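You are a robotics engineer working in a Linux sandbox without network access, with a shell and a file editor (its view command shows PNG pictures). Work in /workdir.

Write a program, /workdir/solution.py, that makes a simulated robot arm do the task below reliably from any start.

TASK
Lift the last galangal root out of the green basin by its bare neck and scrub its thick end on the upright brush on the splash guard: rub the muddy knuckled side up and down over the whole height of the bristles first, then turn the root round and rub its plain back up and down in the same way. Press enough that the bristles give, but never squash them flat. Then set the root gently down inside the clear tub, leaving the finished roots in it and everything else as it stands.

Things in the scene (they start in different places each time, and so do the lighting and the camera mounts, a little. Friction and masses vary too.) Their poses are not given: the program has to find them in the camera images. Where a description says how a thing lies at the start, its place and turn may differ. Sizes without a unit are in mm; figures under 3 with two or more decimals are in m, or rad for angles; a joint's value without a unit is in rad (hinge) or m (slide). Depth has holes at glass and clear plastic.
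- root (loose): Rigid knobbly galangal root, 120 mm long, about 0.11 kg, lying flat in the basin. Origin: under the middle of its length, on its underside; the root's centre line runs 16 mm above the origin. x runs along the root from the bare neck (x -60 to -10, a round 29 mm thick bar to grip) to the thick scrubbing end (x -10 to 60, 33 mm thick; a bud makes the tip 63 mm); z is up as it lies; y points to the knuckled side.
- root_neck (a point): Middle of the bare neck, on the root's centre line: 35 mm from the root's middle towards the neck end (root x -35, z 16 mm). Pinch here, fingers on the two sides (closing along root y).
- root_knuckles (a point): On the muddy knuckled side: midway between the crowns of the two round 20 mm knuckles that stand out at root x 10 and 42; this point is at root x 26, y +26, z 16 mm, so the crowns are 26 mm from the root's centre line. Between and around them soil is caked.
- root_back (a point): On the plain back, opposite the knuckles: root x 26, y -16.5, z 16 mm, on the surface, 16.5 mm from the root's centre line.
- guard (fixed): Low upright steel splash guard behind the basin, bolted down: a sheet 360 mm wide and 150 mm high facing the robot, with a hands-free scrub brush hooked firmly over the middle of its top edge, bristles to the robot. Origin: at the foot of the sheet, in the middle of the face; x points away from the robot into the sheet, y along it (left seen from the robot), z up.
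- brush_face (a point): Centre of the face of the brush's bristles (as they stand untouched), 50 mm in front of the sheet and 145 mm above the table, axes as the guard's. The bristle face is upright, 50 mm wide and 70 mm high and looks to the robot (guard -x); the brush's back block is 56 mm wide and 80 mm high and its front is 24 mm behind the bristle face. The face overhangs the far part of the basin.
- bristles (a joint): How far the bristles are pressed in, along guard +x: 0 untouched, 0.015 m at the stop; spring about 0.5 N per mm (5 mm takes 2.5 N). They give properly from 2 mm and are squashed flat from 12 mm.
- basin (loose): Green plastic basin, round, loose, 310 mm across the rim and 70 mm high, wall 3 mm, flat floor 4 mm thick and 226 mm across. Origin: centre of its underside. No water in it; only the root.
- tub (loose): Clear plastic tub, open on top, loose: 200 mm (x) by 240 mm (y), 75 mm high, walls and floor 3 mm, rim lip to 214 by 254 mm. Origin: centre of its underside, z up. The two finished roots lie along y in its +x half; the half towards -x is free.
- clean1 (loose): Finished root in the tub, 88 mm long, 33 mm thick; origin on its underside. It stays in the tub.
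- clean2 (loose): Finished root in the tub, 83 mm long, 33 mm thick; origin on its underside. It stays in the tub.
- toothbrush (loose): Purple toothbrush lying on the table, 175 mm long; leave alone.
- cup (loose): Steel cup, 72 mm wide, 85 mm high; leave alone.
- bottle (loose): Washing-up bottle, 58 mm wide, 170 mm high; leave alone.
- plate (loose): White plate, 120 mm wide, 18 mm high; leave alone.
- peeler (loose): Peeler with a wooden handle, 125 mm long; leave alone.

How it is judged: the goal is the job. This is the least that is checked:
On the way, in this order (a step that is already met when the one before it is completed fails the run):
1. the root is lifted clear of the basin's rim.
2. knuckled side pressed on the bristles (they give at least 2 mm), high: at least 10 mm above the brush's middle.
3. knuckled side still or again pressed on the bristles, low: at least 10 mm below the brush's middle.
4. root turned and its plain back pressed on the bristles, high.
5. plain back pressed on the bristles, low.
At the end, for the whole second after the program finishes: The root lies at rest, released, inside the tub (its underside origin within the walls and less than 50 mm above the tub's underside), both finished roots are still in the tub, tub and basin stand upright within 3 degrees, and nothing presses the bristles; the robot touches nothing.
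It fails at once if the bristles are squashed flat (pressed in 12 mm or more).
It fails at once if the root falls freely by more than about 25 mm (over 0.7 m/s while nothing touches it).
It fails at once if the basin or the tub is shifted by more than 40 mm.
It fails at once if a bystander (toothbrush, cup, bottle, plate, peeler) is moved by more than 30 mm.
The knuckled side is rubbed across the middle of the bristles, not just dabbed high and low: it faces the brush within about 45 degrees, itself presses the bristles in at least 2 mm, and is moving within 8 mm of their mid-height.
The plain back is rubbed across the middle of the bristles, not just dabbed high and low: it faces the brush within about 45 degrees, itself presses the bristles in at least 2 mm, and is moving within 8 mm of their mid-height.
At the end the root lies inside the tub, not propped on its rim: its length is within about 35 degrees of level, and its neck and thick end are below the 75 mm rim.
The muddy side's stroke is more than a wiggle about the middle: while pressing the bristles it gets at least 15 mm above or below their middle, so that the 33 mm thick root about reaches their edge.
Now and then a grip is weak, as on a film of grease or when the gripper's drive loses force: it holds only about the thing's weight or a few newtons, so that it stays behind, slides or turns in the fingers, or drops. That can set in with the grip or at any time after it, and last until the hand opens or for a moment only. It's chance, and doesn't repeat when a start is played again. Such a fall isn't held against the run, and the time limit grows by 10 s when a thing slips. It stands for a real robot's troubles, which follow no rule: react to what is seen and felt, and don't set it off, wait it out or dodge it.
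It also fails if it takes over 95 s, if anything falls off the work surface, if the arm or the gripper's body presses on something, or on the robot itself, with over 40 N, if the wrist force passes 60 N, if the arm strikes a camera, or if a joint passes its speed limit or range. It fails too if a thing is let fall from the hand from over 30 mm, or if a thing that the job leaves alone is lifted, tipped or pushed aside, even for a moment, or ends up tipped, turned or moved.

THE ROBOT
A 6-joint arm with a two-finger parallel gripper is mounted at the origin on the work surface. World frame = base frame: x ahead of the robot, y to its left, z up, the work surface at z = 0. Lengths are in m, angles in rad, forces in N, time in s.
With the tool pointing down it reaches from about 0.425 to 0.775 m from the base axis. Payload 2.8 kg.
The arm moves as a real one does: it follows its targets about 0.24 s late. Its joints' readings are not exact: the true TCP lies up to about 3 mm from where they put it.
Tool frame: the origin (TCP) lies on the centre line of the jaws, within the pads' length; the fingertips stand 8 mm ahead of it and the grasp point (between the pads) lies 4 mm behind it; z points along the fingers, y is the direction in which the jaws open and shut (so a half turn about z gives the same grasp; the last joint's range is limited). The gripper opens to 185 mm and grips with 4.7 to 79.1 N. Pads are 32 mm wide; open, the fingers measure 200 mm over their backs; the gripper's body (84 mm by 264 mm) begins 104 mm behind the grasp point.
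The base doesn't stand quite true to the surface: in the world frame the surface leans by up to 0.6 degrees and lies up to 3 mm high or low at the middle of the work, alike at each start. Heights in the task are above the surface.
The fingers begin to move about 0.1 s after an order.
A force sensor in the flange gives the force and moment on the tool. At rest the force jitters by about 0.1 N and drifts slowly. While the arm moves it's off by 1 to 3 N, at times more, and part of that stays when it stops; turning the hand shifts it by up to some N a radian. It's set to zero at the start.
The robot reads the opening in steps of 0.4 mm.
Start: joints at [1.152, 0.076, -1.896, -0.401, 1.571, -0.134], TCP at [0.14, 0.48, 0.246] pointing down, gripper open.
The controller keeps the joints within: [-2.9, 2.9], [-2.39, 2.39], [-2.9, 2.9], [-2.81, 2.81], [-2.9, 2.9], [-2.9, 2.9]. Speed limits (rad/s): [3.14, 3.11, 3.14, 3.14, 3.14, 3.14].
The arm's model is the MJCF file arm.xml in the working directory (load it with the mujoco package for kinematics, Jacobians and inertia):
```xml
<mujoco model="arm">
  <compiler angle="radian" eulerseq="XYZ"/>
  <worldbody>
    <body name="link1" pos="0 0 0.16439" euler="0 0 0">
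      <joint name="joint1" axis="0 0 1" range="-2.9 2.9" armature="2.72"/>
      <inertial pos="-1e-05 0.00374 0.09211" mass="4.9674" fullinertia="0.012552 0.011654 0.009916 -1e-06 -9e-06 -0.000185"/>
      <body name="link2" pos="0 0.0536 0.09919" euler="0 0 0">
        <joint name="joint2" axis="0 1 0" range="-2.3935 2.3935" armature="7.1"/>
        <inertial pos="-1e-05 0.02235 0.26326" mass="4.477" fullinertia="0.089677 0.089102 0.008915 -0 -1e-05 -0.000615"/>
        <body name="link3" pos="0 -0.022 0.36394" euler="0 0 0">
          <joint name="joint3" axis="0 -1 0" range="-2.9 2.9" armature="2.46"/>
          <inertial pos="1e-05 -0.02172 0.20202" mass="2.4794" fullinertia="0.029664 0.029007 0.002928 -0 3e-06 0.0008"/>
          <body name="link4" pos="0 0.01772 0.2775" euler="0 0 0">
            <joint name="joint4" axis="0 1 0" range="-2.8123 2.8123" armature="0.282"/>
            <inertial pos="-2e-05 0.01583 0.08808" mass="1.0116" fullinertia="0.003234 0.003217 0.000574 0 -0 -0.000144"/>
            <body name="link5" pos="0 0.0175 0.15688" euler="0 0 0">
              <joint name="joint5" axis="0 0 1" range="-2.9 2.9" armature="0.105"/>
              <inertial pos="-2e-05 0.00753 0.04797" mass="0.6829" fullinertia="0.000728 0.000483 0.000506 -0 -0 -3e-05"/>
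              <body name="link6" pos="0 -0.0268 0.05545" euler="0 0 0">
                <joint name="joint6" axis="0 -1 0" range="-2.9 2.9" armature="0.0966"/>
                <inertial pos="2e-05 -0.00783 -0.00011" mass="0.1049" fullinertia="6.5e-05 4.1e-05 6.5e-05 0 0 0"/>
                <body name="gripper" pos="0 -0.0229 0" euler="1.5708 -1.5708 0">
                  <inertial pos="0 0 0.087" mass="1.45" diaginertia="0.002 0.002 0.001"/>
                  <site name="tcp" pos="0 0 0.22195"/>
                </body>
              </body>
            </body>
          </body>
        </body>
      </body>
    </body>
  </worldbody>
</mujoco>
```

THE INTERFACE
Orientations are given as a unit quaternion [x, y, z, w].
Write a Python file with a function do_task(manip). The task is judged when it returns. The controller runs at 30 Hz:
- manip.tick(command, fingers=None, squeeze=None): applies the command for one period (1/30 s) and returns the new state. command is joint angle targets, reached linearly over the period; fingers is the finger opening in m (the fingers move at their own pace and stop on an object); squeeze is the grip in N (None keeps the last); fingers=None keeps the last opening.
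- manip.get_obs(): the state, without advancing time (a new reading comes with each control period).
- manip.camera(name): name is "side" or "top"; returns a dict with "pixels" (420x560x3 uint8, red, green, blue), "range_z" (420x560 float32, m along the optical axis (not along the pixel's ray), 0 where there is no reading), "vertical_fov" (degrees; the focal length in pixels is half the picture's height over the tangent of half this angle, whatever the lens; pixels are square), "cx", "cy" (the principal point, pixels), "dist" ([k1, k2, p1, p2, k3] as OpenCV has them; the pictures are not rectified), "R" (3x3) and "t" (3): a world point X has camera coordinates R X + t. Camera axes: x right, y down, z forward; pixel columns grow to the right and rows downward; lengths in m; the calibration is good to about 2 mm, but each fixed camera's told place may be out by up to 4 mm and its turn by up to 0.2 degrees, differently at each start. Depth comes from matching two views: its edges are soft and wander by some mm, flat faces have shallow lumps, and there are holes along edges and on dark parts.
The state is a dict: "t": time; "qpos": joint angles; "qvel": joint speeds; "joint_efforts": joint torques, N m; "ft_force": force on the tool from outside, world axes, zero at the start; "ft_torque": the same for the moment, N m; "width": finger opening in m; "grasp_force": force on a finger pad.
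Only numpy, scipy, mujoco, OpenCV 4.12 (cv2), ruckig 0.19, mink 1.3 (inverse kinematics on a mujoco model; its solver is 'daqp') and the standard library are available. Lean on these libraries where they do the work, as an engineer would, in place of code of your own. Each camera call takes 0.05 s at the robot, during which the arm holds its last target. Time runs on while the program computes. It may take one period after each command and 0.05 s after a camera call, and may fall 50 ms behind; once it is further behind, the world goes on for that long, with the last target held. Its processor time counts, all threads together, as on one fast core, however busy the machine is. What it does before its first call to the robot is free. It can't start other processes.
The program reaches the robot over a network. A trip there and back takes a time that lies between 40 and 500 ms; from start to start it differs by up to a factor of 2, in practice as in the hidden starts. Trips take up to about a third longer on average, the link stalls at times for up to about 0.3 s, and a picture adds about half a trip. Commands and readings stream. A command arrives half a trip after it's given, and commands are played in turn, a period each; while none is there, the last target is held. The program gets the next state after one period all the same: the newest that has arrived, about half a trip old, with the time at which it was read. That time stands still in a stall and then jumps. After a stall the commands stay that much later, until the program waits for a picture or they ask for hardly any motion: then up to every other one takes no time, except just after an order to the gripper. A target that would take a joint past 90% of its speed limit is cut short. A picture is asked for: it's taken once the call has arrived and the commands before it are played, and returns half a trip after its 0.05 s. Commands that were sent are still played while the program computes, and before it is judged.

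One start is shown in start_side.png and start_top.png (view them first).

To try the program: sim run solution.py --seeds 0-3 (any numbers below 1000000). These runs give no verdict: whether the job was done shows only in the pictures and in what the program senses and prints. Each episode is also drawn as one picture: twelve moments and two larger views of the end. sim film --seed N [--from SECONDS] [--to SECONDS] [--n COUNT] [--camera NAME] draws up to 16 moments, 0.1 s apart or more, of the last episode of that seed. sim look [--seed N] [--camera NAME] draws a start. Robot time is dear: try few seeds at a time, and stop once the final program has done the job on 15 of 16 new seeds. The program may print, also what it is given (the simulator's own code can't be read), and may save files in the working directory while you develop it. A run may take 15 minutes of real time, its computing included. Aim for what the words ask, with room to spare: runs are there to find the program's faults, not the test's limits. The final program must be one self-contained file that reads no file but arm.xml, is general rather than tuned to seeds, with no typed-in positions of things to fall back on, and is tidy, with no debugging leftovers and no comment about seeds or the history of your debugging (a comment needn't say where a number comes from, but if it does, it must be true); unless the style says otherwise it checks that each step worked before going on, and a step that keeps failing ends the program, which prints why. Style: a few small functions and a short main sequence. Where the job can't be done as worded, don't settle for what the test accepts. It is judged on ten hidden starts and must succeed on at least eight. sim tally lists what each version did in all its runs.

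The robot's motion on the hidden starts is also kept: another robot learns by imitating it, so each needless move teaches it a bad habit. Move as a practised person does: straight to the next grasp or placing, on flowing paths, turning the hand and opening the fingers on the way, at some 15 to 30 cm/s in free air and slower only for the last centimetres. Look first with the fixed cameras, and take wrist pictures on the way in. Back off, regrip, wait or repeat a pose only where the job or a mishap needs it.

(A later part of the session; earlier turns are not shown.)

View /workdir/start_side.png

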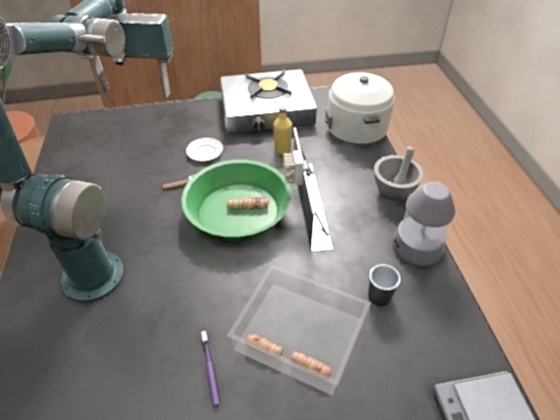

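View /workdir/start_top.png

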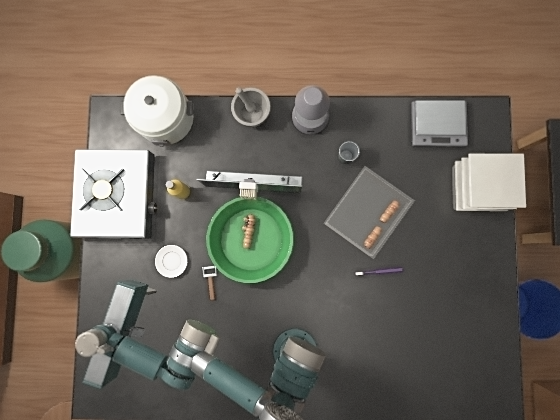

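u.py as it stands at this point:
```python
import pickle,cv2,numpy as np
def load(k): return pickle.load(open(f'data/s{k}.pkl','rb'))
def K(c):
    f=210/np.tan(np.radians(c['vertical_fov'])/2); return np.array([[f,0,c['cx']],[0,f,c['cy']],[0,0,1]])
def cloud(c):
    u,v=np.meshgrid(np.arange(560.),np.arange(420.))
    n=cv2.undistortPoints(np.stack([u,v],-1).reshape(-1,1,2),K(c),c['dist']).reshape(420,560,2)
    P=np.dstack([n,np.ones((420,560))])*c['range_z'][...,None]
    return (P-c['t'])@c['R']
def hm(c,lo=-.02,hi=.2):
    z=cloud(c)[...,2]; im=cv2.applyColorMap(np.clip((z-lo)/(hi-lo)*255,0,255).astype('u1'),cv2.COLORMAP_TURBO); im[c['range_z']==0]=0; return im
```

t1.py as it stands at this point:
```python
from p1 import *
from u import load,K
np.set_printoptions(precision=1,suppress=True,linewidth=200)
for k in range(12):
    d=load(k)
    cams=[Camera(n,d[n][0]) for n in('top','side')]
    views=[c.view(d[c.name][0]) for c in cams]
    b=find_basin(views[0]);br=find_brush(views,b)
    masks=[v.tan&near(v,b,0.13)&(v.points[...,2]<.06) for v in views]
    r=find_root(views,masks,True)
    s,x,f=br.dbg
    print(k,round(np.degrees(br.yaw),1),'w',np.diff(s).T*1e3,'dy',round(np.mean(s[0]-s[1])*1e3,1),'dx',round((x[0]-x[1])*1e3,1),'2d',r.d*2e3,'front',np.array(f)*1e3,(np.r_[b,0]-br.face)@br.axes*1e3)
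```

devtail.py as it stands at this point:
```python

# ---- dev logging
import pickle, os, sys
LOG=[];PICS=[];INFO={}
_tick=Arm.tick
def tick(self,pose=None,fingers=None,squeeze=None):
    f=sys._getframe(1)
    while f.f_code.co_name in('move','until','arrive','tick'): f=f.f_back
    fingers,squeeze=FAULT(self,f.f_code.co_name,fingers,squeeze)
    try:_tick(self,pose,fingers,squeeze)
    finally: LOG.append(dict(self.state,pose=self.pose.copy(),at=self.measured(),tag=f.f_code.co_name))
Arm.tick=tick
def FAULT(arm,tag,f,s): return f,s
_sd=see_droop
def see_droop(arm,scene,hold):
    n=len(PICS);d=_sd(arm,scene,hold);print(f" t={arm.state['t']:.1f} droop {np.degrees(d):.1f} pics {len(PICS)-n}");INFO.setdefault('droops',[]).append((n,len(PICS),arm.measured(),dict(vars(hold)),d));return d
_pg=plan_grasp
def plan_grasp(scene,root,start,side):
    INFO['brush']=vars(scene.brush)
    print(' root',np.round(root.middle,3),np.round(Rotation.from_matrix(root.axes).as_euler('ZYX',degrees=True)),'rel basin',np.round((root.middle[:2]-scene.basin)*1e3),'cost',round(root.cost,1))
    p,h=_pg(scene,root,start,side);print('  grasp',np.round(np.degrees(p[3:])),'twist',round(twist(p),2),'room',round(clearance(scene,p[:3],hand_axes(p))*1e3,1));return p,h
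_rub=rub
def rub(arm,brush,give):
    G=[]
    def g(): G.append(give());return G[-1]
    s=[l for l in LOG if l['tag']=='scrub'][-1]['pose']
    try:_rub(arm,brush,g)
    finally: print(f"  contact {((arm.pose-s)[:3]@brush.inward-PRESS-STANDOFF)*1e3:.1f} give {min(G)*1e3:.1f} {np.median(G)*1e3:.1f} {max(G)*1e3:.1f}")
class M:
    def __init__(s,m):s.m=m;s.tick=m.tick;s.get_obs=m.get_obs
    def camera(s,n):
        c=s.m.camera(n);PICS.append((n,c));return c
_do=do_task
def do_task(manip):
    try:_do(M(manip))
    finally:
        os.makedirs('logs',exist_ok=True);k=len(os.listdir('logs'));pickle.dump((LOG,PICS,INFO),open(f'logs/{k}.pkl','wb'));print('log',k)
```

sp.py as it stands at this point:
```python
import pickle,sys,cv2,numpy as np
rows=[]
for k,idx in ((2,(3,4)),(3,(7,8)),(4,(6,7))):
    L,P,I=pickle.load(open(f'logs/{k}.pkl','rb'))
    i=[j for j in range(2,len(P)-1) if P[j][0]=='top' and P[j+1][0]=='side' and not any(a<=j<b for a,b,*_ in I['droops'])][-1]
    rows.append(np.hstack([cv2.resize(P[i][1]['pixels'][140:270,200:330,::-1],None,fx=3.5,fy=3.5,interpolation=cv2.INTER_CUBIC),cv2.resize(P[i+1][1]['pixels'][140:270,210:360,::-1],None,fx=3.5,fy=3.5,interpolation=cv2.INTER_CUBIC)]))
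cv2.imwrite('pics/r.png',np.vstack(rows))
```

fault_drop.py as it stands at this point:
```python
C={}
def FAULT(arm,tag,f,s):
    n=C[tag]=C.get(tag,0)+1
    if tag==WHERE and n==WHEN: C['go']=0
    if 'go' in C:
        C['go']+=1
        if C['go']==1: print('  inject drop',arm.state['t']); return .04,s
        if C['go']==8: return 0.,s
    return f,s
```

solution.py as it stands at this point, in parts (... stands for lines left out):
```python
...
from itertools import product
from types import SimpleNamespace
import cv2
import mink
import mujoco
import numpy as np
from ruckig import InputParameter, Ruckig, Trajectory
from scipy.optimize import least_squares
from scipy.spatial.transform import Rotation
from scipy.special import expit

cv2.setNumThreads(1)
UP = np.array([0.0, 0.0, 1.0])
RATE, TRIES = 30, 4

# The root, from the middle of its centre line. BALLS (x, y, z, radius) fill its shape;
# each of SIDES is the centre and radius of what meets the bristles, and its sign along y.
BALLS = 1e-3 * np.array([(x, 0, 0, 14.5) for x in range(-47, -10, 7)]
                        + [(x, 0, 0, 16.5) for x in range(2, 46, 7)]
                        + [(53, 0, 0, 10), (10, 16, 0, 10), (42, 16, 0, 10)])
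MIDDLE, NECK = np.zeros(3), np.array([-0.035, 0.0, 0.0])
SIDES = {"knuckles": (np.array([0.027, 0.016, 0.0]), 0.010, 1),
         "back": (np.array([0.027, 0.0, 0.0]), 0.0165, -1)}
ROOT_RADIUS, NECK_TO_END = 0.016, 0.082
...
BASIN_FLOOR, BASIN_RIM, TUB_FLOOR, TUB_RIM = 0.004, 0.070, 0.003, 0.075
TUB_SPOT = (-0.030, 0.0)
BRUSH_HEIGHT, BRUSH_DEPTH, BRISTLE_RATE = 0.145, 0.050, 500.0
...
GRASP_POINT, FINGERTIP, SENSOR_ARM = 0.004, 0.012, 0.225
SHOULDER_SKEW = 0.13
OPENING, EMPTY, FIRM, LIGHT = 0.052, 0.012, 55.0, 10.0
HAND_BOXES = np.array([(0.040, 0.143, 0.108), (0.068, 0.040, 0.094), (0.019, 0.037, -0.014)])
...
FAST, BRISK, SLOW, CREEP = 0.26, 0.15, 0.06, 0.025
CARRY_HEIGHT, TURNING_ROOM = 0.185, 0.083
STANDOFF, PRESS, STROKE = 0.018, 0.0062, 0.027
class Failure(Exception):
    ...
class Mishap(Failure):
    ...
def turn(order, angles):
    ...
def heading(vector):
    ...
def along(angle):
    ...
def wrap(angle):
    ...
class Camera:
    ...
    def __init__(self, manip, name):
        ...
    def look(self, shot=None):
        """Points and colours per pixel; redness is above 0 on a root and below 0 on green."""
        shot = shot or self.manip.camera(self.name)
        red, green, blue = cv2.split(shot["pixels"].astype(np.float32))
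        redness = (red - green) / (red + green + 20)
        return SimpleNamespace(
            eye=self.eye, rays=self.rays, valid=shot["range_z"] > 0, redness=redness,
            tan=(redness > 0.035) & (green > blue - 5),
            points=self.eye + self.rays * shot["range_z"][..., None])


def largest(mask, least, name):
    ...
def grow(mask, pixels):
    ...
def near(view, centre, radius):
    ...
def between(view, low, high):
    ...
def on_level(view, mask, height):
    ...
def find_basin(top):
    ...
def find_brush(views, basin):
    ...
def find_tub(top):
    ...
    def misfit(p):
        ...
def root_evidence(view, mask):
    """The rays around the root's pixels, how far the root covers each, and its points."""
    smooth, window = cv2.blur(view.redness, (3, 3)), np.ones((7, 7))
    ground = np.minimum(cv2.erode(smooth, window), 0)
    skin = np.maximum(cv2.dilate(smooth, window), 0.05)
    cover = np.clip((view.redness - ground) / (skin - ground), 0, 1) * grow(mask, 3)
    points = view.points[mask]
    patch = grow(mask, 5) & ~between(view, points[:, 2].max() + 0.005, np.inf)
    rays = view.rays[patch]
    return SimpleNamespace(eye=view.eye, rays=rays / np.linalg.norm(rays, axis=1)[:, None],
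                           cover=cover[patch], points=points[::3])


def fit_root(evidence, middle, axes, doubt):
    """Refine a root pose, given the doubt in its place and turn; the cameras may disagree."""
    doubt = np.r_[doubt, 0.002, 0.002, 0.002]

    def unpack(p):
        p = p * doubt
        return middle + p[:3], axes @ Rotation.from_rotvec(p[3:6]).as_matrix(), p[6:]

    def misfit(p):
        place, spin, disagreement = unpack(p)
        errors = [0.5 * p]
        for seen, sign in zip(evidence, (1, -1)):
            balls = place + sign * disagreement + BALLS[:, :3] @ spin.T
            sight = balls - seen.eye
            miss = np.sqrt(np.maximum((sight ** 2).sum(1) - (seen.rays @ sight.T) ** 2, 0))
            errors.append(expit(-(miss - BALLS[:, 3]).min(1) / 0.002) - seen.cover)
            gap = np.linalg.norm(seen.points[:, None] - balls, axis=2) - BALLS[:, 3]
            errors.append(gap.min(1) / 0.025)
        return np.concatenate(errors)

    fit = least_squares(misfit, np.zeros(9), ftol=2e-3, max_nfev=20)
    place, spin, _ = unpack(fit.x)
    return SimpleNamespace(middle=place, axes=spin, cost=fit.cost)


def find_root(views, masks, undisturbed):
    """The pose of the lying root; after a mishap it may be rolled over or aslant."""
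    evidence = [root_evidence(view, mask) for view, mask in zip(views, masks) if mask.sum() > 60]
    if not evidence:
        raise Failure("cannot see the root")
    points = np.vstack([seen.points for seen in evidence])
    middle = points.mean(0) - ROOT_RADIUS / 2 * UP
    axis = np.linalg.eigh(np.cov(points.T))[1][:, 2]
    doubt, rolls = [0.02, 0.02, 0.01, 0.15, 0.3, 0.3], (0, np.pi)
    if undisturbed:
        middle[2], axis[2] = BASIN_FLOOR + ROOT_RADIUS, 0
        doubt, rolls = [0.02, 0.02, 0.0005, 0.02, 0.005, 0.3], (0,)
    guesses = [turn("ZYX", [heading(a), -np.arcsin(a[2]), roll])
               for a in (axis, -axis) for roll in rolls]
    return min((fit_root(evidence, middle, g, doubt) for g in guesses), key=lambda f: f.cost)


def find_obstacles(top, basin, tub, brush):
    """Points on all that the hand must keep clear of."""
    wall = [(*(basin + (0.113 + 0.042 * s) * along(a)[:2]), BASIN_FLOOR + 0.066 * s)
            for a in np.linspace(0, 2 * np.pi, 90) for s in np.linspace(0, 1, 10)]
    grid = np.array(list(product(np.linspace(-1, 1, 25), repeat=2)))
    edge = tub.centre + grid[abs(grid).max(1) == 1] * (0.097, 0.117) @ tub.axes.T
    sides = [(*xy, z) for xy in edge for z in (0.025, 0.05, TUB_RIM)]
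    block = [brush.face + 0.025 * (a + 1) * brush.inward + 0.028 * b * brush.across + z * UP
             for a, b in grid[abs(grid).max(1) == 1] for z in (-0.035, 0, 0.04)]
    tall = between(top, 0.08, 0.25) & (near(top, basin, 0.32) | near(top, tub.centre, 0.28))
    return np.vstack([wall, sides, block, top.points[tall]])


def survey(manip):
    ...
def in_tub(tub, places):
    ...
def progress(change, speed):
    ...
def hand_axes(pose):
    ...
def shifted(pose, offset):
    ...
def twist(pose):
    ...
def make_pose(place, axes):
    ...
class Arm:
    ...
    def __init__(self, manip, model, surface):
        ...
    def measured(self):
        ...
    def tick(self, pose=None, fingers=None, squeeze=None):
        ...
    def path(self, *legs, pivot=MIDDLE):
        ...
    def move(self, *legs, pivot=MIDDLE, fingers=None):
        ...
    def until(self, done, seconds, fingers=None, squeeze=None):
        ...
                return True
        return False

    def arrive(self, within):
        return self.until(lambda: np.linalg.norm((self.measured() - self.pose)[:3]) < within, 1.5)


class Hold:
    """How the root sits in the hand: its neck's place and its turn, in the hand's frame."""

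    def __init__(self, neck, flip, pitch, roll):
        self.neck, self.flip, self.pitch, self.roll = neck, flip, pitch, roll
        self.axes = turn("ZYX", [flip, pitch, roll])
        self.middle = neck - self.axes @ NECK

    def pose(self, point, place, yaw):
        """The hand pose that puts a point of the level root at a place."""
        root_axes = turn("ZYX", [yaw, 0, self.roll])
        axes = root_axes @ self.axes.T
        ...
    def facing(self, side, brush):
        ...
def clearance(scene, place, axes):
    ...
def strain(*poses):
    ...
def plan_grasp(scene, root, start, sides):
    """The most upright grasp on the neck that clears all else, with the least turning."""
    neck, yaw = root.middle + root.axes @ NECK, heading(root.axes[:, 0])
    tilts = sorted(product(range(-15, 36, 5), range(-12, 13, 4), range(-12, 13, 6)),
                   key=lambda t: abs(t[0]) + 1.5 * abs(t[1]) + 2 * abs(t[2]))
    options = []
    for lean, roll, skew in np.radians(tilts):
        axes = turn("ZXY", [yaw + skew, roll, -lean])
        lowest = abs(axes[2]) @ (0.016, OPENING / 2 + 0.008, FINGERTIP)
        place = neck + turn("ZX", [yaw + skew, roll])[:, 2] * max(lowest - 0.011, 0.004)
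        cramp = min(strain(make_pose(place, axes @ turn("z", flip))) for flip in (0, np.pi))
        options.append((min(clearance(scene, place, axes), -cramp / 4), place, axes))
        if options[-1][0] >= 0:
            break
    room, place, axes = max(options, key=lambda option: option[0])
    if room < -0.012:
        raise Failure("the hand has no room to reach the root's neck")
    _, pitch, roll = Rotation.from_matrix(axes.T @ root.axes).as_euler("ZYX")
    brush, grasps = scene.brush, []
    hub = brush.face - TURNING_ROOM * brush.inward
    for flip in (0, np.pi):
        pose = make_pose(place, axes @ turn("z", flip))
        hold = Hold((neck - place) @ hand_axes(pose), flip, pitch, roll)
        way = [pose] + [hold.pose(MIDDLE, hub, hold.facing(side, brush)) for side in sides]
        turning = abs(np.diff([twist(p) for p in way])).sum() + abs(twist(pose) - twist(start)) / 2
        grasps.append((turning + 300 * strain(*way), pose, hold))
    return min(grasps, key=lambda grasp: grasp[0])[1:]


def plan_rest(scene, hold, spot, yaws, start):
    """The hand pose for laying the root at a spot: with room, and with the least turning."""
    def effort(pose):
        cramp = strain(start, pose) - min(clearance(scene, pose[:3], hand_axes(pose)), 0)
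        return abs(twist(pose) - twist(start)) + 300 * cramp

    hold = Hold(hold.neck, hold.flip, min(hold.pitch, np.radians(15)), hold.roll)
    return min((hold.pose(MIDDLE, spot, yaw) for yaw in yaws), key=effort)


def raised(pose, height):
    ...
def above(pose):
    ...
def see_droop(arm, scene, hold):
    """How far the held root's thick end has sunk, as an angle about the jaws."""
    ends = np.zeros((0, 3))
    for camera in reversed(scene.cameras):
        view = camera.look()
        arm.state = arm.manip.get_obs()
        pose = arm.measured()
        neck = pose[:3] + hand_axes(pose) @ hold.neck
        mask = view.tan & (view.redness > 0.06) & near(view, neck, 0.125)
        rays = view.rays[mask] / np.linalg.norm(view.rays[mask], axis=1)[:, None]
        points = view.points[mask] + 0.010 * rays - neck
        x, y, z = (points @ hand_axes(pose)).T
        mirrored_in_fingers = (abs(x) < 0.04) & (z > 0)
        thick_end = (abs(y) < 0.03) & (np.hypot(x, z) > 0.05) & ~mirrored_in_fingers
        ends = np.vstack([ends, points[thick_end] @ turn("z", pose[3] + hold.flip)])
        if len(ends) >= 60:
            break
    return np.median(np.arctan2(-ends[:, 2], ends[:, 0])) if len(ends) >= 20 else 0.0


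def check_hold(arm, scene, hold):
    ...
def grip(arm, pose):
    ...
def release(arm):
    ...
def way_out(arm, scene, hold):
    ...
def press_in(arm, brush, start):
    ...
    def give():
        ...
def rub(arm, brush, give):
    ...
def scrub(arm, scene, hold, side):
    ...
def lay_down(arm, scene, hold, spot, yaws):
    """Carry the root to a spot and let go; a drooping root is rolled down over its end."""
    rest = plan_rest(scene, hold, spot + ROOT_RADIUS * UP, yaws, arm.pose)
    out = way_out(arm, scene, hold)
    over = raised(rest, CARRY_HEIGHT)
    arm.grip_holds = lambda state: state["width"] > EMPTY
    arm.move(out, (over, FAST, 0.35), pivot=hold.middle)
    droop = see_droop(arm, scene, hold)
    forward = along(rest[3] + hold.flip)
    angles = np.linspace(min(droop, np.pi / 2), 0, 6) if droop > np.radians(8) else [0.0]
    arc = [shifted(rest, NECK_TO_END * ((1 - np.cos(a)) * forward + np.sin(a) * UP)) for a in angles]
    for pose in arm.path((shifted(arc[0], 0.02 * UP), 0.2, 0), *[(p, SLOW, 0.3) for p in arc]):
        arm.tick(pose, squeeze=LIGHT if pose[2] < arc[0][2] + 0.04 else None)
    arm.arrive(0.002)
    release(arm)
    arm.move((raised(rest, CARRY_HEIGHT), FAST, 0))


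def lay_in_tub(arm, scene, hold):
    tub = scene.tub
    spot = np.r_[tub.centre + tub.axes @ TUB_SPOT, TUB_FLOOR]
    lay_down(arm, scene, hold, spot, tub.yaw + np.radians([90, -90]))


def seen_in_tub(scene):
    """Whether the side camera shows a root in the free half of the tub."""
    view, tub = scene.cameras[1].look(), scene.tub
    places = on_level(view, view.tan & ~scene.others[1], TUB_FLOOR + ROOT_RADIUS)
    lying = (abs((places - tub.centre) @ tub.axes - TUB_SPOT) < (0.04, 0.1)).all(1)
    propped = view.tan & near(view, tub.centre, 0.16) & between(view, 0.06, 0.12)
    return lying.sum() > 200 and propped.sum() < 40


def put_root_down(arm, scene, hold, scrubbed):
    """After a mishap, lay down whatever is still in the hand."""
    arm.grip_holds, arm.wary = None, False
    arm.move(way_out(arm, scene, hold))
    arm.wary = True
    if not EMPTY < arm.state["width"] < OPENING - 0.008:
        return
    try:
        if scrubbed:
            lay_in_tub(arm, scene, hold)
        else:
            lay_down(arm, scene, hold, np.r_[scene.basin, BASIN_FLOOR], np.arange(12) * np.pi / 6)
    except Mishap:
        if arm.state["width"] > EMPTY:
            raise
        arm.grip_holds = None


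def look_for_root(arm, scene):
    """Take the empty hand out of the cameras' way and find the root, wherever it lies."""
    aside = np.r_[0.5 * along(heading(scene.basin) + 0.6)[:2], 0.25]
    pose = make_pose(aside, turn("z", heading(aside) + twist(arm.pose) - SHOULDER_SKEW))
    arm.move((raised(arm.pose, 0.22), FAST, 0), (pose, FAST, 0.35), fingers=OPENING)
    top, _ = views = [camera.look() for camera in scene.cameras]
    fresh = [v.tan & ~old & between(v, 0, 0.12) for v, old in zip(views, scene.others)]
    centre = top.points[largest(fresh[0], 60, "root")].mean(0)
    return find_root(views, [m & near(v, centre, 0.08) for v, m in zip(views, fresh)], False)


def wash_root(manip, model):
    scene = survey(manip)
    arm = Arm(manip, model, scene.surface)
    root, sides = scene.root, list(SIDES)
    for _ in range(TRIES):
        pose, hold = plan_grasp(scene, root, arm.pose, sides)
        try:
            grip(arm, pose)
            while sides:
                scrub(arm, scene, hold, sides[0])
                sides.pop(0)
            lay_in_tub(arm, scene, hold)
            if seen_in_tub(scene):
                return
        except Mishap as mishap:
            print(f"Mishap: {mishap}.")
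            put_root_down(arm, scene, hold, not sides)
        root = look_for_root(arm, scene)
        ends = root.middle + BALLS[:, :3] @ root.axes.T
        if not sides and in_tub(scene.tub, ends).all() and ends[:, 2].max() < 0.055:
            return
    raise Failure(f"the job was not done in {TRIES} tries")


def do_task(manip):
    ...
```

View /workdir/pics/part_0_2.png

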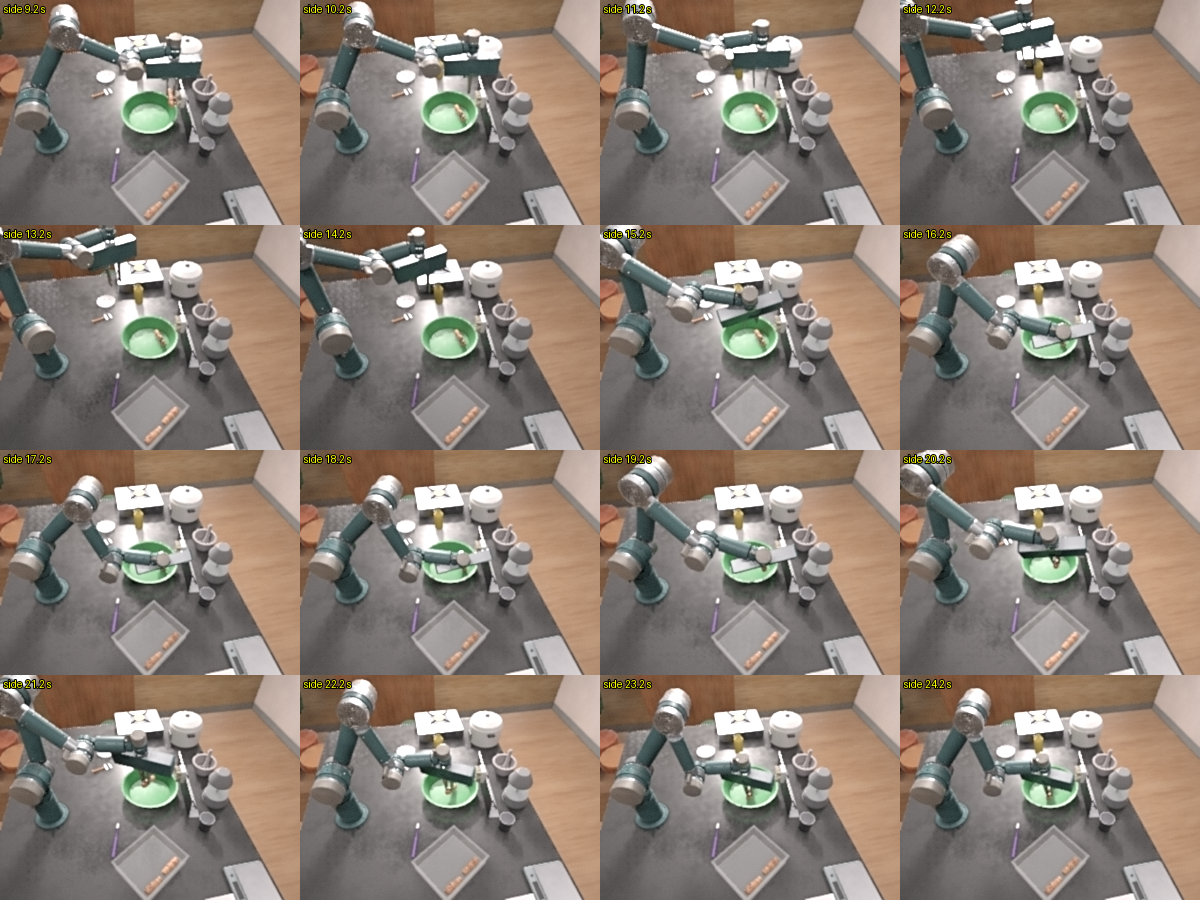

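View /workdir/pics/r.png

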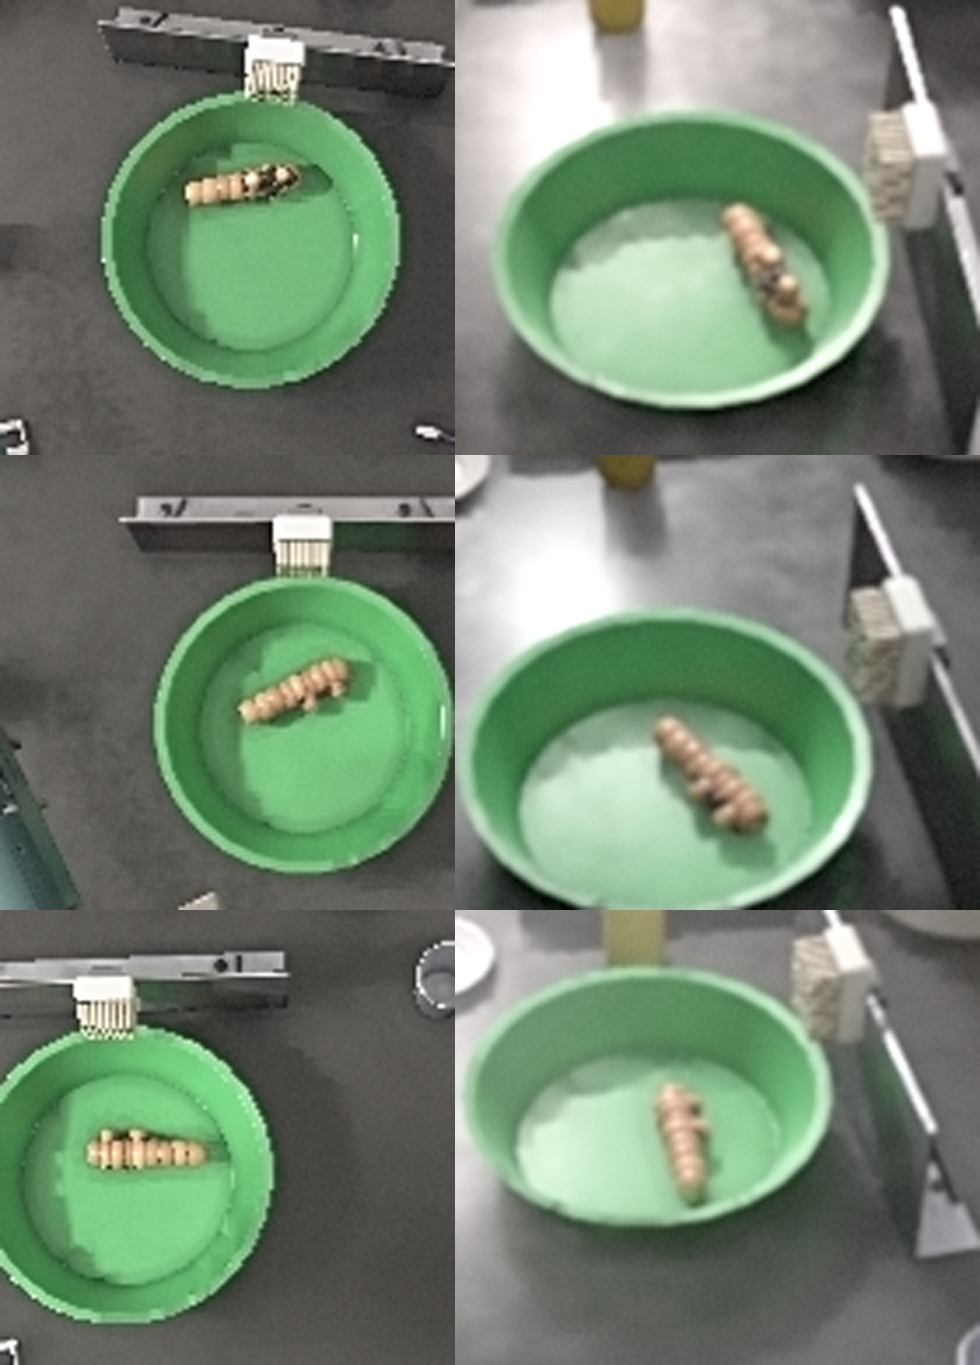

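```bash
cd /workdir; python - <<'E'
s=open('solution.py').read()
def R(a,b):
    global s
    assert s.count(a)==1,a
    s=s.replace(a,b)
R("RATE, TRIES = 30, 4","RATE, TRIES = 30, 5")
R("""    tall = between(top, 0.08""","""    sheet = [brush.face + BRUSH_DEPTH * brush.inward + b * brush.across + 0.005 * UP
             for b in np.linspace(-0.18, 0.18, 61)]
    tall = between(top, 0.08""")
R("[wall, sides, block, top","[wall, sides, block, sheet, top")
R("[0.02, 0.02, 0.01, 0.15, 0.3, 0.3], (0, np.pi)","[0.02, 0.02, 0.01, 0.5, 0.3, 0.3], np.radians([0, 60, 120, 180])")
R("""        return self.until(lambda: np.linalg.norm((self.measured() - self.pose)[:3]) < within, 1.5)
""","""        \"\"\"Wait until the hand is there, or has come to rest on something just short of it.\"\"\"
        def there():
            resting = abs(self.state["qvel"]).max() < 0.015
            return np.linalg.norm((self.measured() - self.pose)[:3]) < (0.008 if resting else within)

        if not self.until(there, 2.0):
            raise Mishap("the hand did not get to its place")

    def settle(self):
        for _ in range(6):
            self.tick()
""")
R("""        self.middle = neck - self.axes @ NECK

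    def pose(self, point, place, yaw):
        \"\"\"The hand pose that puts a point of the level root at a place.\"\"\"
        root_axes = turn("ZYX", [yaw, 0, self.roll])""","""        self.middle = neck - self.axes @ NECK
        self.knuckles_aside = abs(slant(roll)) < np.radians(28)

    def pose(self, point, place, yaw, tilt=0.0):
        \"\"\"The hand pose that puts a point of the level root at a place.\"\"\"
        root_axes = turn("ZYX", [yaw, 0, self.roll + tilt])""")
R("class Hold:",'''def slant(roll):
    """How far a rolled root is from having its knuckles out to one side or the other."""
    return wrap(2 * roll) / 2


def finger_depth(axes):
    """How far the open fingers reach below the grasp point."""
    return abs(axes[2]) @ (0.016, OPENING / 2 + 0.008, FINGERTIP)


class Hold:''')
R("""    neck, yaw = root.middle + root.axes @ NECK, heading(root.axes[:, 0])
    tilts = sorted(product(range(-15, 36, 5), range(-12, 13, 4), range(-12, 13, 6)),
                   key=lambda t: abs(t[0]) + 1.5 * abs(t[1]) + 2 * abs(t[2]))
""","""    neck = root.middle + root.axes @ NECK
    yaw, _, lie = Rotation.from_matrix(root.axes).as_euler("ZYX")
    tilts = sorted(product(range(-15, 36, 5), range(-12, 13, 4), range(-12, 13, 6)),
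                   key=lambda t: abs(t[0]) + 1.5 * abs(t[1]) + 2 * abs(t[2])
                   + 3 * max(abs(np.degrees(slant(lie)) - t[1]), 15))
""")
R("""        lowest = abs(axes[2]) @ (0.016, OPENING / 2 + 0.008, FINGERTIP)
        place = neck + turn("ZX", [yaw + skew, roll])[:, 2] * max(lowest - 0.011, 0.004)""",
"""        rise = max(finger_depth(axes) - 0.011, 0.004)
        place = neck + rise * turn("ZX", [yaw + skew, roll])[:, 2]""")
R("""    \"\"\"The hand pose for laying the root at a spot: with room, and with the least turning.\"\"\"""",
"""    \"\"\"The hand pose for laying the root on a spot: with room, and with the least turning.

    A root with its knuckles on top is rolled some way towards its side.
    \"\"\"""")
R("""    return min((hold.pose(MIDDLE, spot, yaw) for yaw in yaws), key=effort)""",
"""    tilt = 0.0 if hold.knuckles_aside else -np.radians(22) * np.sign(slant(hold.roll))
    pose = min((hold.pose(MIDDLE, spot + ROOT_RADIUS * UP, yaw, tilt) for yaw in yaws), key=effort)
    pose[2] = max(pose[2], spot[2] + finger_depth(hand_axes(pose)) + 0.003)
    return pose""")
R("plan_rest(scene, hold, spot + ROOT_RADIUS * UP, yaws","plan_rest(scene, hold, spot, yaws")
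R("""    ends = np.zeros((0, 3))
""","""    arm.settle()
    pose, ends = arm.pose, np.zeros((0, 3))
    neck = pose[:3] + hand_axes(pose) @ hold.neck
""")
R("""        arm.state = arm.manip.get_obs()
        pose = arm.measured()
        neck = pose[:3] + hand_axes(pose) @ hold.neck
""","")
R("0.010 * rays","0.013 * rays")
R("def seen_in_tub",'''def lay_in_basin(arm, scene, hold):
    lay_down(arm, scene, hold, np.r_[scene.basin, BASIN_FLOOR], np.radians(range(0, 360, 30)))


def seen_in_tub''')
R("""        if scrubbed:
            lay_in_tub(arm, scene, hold)
        else:
            lay_down(arm, scene, hold, np.r_[scene.basin, BASIN_FLOOR], np.arange(12) * np.pi / 6)
""","""        (lay_in_tub if scrubbed else lay_in_basin)(arm, scene, hold)
""")
R("""    top, _ = views = [camera.look() for camera in scene.cameras]
""","""    top, _ = views = [camera.look() for camera in scene.cameras]
    scene.basin = find_basin(top)
    scene.obstacles = find_obstacles(scene.cameras[0].first, scene.basin, scene.tub, scene.brush)
""")
R("""            while sides:
                scrub(arm, scene, hold, sides[0])
                sides.pop(0)
            lay_in_tub(arm, scene, hold)
            if seen_in_tub(scene):
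                return
""","""            while sides and hold.knuckles_aside:
                scrub(arm, scene, hold, sides[0])
                sides.pop(0)
            (lay_in_basin if sides else lay_in_tub)(arm, scene, hold)
            if not sides and seen_in_tub(scene):
                return
""")
open('solution.py','w').write(s)
s=open('devtail.py').read()
R("('move','until','arrive','tick')","('move','until','arrive','tick','settle')")
open('devtail.py','w').write(s)
E
cat > refit.py <<'E'
import pickle,sys,time
import solution as S
from solution import *
np.set_printoptions(precision=1,suppress=True,linewidth=200)
ims=[]
_f=S.fit_root;FITS=[]
def fr(*a): r=_f(*a);FITS.append(r);return r
S.fit_root=fr
for k in sys.argv[1:]:
    L,P,I=pickle.load(open(f'logs/{k}.pkl','rb'))
    class F:
        def camera(s,n): return [c for m,c in P if m==n][0]
    sc=survey(F())
    for i in [j for j in range(2,len(P)-1) if P[j][0]=='top' and P[j+1][0]=='side' and not any(a<=j<b for a,b,*_ in I.get('droops',[]))]:
        views=[c.look(P[i+j][1]) for j,c in enumerate(sc.cameras)];FITS.clear()
        fresh = [v.tan & ~old & between(v, 0, 0.12) for v, old in zip(views, sc.others)]
        centre = views[0].points[largest(fresh[0], 60, "root")].mean(0);t=time.process_time()
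        r=find_root(views, [m & near(v, centre, 0.08) for v, m in zip(views, fresh)], False)
        e=Rotation.from_matrix(r.axes).as_euler('ZYX',degrees=True)
        print(len(ims),k,i,'cpu %.2f'%(time.process_time()-t),e,np.array([f.cost for f in FITS]),np.array([Rotation.from_matrix(f.axes).as_euler('ZYX',degrees=True)[2] for f in FITS]).round())
        row=[]
        for j,v in enumerate(views):
            rr=v.rays/np.linalg.norm(v.rays,axis=2)[...,None]
            px=lambda p:np.array(np.unravel_index((rr@(p-v.eye)).argmax(),rr.shape[:2]))
            y,x=px(r.middle);im=cv2.resize(np.pad(P[i+j][1]['pixels'],((40,40),(40,40),(0,0)))[y+10:y+70,x+10:x+70,::-1],None,fx=5,fy=5,interpolation=cv2.INTER_CUBIC)
            for b,col in((BALLS[0],(255,0,0)),(BALLS[-1],(0,0,255)),(BALLS[-2],(0,0,255))):
                q=(px(r.middle+r.axes@b[:3])-(y,x)+30)*5+2;cv2.circle(im,(int(q[1]),int(q[0])),3,col,-1)
            row.append(im)
        im=np.hstack(row);cv2.putText(im,f'{len(ims)} roll {e[2]:.0f}',(5,20),0,.7,(255,255,255),2);ims.append(im)
while len(ims)%3: ims.append(0*ims[0])
cv2.imwrite('pics/r.png',np.vstack([np.hstack(ims[i:i+3]) for i in range(0,len(ims),3)]))
E
OMP_NUM_THREADS=1 python refit.py 2 3 4
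```

View /workdir/pics/r.png

```text
0 2 3 cpu 0.23 [100.4  -2.2  52.2] [21.9 21.5 22.2 22.4 22.8 22.  21.7 22.4] [  48.   52.   82. -138.  -53.   85.  109.  121.]
1 3 4 cpu 0.27 [-60.3  -0.3 -20.6] [25.3 24.6 24.8 25.2 16.1 20.7 18.4 18.6] [  56.   77.   80. -122.  -21.   53.  133.  142.]
2 3 7 cpu 0.29 [-63.8   2.5 169.4] [27.2 26.6 26.7 27.  17.4 19.1 14.8 14.5] [  55.   59.   85. -123.  -26.   62.  166.  169.]
3 4 6 cpu 0.25 [  90.2    1.9 -163.2] [21.6 20.6 20.8 21.3 14.3 14.1 12.7 11.3] [ -69.   70.  121.  121.   42.   49.  167. -163.]
```

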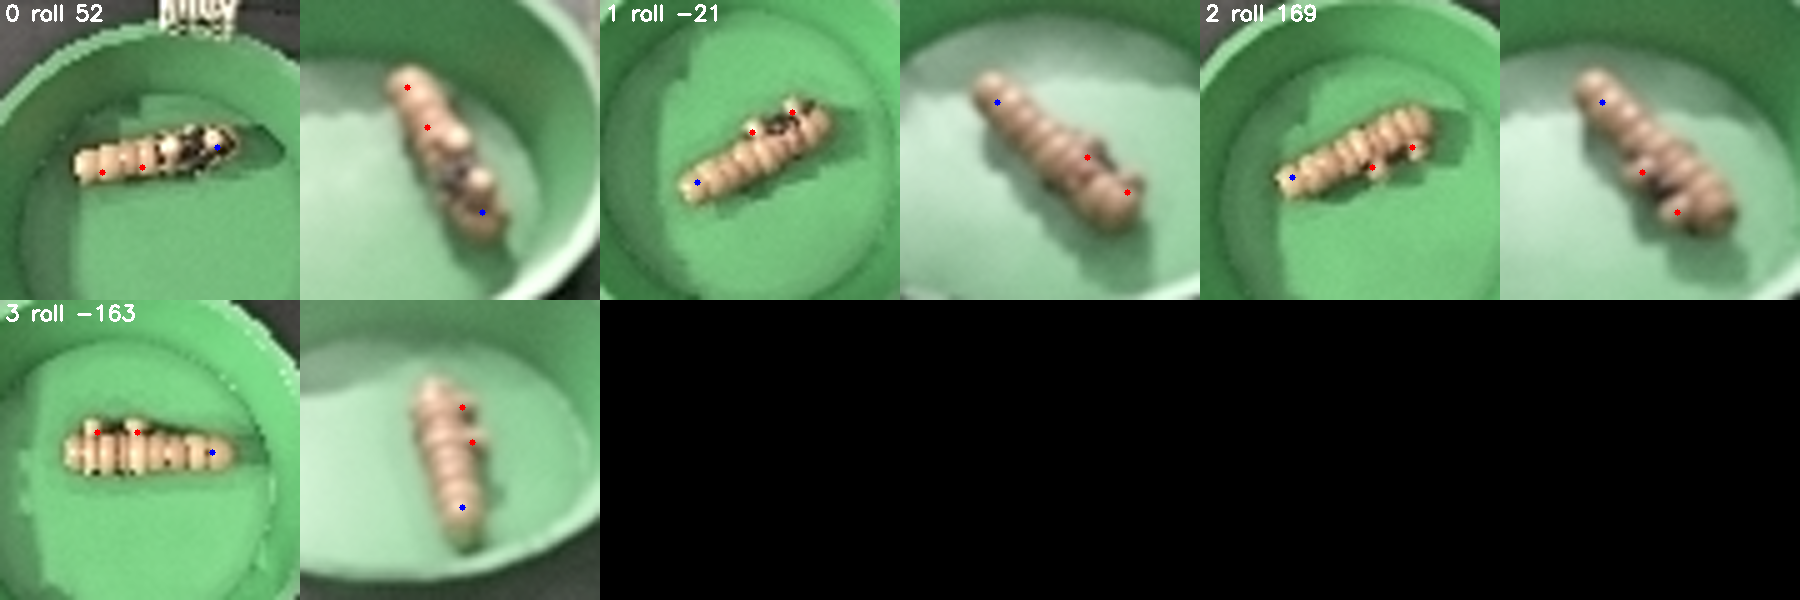

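```bash
cd /workdir; python - <<'E'
s=open('solution.py').read()
def R(a,b):
    global s
    assert s.count(a)==1,a
    s=s.replace(a,b)
R("""            tan=(redness > 0.035)""","""            brightness=red + green, tan=(redness > 0.035)""")
R('''how far the root covers each, and its points."""''','''how far it covers each, its points and its mud."""''')
R("""    points = view.points[mask]
    patch""","""    mud = (~grow(~grow(mask, 2), 2) & view.valid & (view.redness > -0.02)
           & (view.brightness < 0.5 * np.median(view.brightness[mask])))
    cover[mud] = 1
    points = view.points[mask]
    patch""")
R("points=points[::3])","points=points[::3], mud=view.points[mud])")
R("""    place, spin, _ = unpack(fit.x)
    return SimpleNamespace(middle=place, axes=spin, cost=fit.cost)""","""    place, spin, _ = unpack(fit.x)
    mud_on_neck = sum(((seen.mud - place) @ spin[:, 0] < -0.01).sum() for seen in evidence)
    return SimpleNamespace(middle=place, axes=spin, cost=fit.cost + 0.2 * mud_on_neck)""")
open('solution.py','w').write(s)
E
OMP_NUM_THREADS=1 python refit.py 2 3 4
cat > t1.py <<'E'
import solution as S
from solution import *
from u import load
_f=S.fit_root;FITS=[]
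def fr(*a): r=_f(*a);FITS.append(round(r.cost,1));return r
S.fit_root=fr
for k in range(12):
    d=load(k)
    class F:
        def camera(s,n): return d[n][0]
    FITS.clear();r=survey(F()).root;print(k,np.degrees(heading(r.axes[:,0])).round(),np.array(FITS))
E
python t1.py
cat > fault_drop2.py <<'E'
C={'n':0}
import random
def FAULT(arm,tag,f,s):
    if tag=='grip': C['k']=0; C['when']=random.randint(5,70)
    if tag=='rub':
        C['k']+=1
        if C['k']==C['when'] and C['n']<NDROP: C['go']=0;C['n']+=1
    if 'go' in C:
        C['go']+=1
        if C['go']==1: print('  inject drop',arm.state['t']); return .04,s
        if C['go']==8: return 0.,s
    return f,s
E
(cat solution.py devtail.py fault_drop2.py; echo "NDROP=3;random.seed()") > dev.py; sim run dev.py --seeds 4-6
```

```text
0 2 3 cpu 0.23 [-78.3   4.9 108.9] [28.  27.6 28.4 28.5 22.9 22.1 21.8 22.5] [  48.   52.   82. -138.  -53.   85.  109.  121.]
1 3 4 cpu 0.22 [-60.3  -0.3 -20.7] [26.7 26.  26.2 26.7 16.1 20.7 18.4 18.6] [  55.   76.   80. -122.  -21.   54.  133.  142.]
2 3 7 cpu 0.25 [-63.8   2.6 168.6] [31.8 31.3 31.3 31.7 17.4 19.1 15.1 14.8] [  57.   59.   84. -123.  -26.   61.  164.  169.]
3 4 6 cpu 0.26 [  90.1    1.9 -163.1] [22.9 21.8 22.  22.6 14.6 14.3 13.  11.5] [ -69.   70.  121.  121.   41.   49.  167. -163.]
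0 -159.0 [15.8 39.2]
1 132.0 [13.1 37.8]
2 -64.0 [39.1 17. ]
3 26.0 [37.9 19.5]
4 40.0 [31.1 12.5]
5 46.0 [36.3 19.2]
6 -61.0 [32.5 11.5]
7 -115.0 [12.4 34.8]
8 120.0 [16.9 43.3]
9 135.0 [15.1 36.3]
10 -88.0 [35.2 18.2]
11 -79.0 [35.  15.9]
seed 4: ran (70.63 s, 0.88 s of it while the program computed)
  peaks (forces smoothed over 0.04 s; joint_speed as a share of its limit): {'wrist_N': 8.08, 'joint_speed': 0.69}
  printed:
     root [0.477 0.245 0.02 ] [46. -0. -0.] rel basin [-25.  22.] cost 19.8
      grasp [46.  0.  0.] twist 0.48 room 18.8
     t=7.2 droop -1.5 pics 1
      inject drop 10.9333
      contact -0.4 give 3.6 5.6 7.7
    Mishap: the grip gave way.
     root [0.568 0.24  0.021] [-66.   1.  -1.] rel basin [67. 16.] cost 15.8
      grasp [-66.  -5.   0.] twist -1.49 room 0.8
     t=20.2 droop -2.2 pics 1
      inject drop 22.85
      contact -0.3 give 4.3 5.8 7.6
    Mishap: the grip gave way.
     root [0.569 0.222 0.021] [-84.   1. -12.] rel basin [68. -2.] cost 14.9
      grasp [-86. -25.   4.] twist -1.79 room 0.4
     t=32.5 droop -1.5 pics 1
      inject drop 35.825
      contact -0.4 give 4.0 5.6 7.0
    Mishap: the grip gave way.
     root [0.517 0.256 0.019] [-81.   4. 157.] rel basin [16. 32.] cost 17.3
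      grasp [-81.   0.  -8.] twist -1.79 room 10.1
     t=46.6 droop -3.2 pics 2
      contact 0.1 give 3.5 5.8 8.7
     t=52.8 droop -0.0 pics 2
     t=56.3 droop -5.4 pics 1
      contact -2.8 give 3.7 6.0 8.5
     t=61.8 droop -0.8 pics 1
     t=65.3 droop -2.7 pics 1
    Done: the root is scrubbed on both sides and lies in the tub.
    log 7
seed 5: ran (70.44 s, 0.81 s of it while the program computed)
  peaks (forces smoothed over 0.04 s; joint_speed as a share of its limit): {'wrist_N': 11.33, 'joint_speed': 0.67}
  printed:
     root [0.509 0.137 0.02 ] [40. -0. -0.] rel basin [ 2. 18.] cost 12.3
      grasp [40.  0.  0.] twist 0.6 room 20.0
     t=7.4 droop -1.5 pics 1
      inject drop 11.6333
      contact 1.2 give 3.5 6.0 8.8
    Mishap: the grip gave way.
     root [0.508 0.124 0.02 ] [-107.    4. -164.] rel basin [1. 5.] cost 12.4
      grasp [-107.    0.    8.] twist -2.03 room 8.0
     t=22.0 droop -0.1 pics 2
      inject drop 24.8417
      contact 1.4 give 4.8 5.9 7.9
    Mishap: the grip gave way.
     root [0.525 0.104 0.018] [ 37.  -3. -14.] rel basin [ 19. -18.] cost 12.7
      grasp [37.  0.  0.] twist 0.61 room 20.0
     t=35.2 droop 0.5 pics 1
      inject drop 37.5917
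      contact 0.8 give 3.4 5.8 7.7
    Mishap: the grip gave way.
     root [0.534 0.15  0.02 ] [-80.   4. 177.] rel basin [28. 28.] cost 15.5
      grasp [-80.   0.   0.] twist -1.6 room 8.5
     t=47.7 droop -0.3 pics 2
      contact 1.9 give 2.9 5.6 8.5
     t=53.3 droop 2.6 pics 2
     t=56.8 droop -2.7 pics 1
      contact 1.0 give 3.4 5.5 8.5
     t=62.3 droop 0.9 pics 1
     t=65.1 droop -0.6 pics 1
    Done: the root is scrubbed on both sides and lies in the tub.
    log 6
seed 6: ran (65.42 s, 1.22 s of it while the program computed)
  peaks (forces smoothed over 0.04 s; joint_speed as a share of its limit): {'wrist_N': 9.72, 'joint_speed': 0.68}
  printed:
     root [0.509 0.035 0.02 ] [-60.   0.  -0.] rel basin [ 7. 14.] cost 11.8
      grasp [-60.   0.   0.] twist -1.06 room 20.0
     t=6.8 droop -1.0 pics 1
      inject drop 9.2333
      contact -1.1 give 4.1 5.6 8.1
    Mishap: the grip gave way.
     root [0.526 0.054 0.02 ] [-47.   4. 175.] rel basin [25. 34.] cost 13.7
      grasp [-47.   0.   0.] twist -0.85 room 10.4
     t=19.3 droop -3.9 pics 2
      inject drop 24.1
      contact -1.3 give 3.5 6.1 8.5
    Mishap: the grip gave way.
     root [0.547 0.011 0.021] [ 40.   1. 110.] rel basin [44. -9.] cost 13.1
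      grasp [ 40.   0. -12.] twist 0.84 room 20.0
     t=33.8 droop -10.8 pics 2
     root [0.502 0.026 0.02 ] [27.  2. 86.] rel basin [2. 6.] cost 12.6
      grasp [27.  0. 12.] twist 0.57 room 20.0
     t=46.2 droop -0.2 pics 1
     root [0.501 0.019 0.023] [30. -1. 49.] rel basin [ 1. -1.] cost 12.0
      grasp [30.  0. 12.] twist 0.66 room 20.0
     t=57.9 droop 3.2 pics 1
    Stopped: the job was not done in 5 tries.
    log 5
seed 4 drawn, picture: /workdir/pics/film_33_4.png
seed 5 drawn, picture: /workdir/pics/film_33_5.png
seed 6 drawn, picture: /workdir/pics/film_33_6.png
3 run
```

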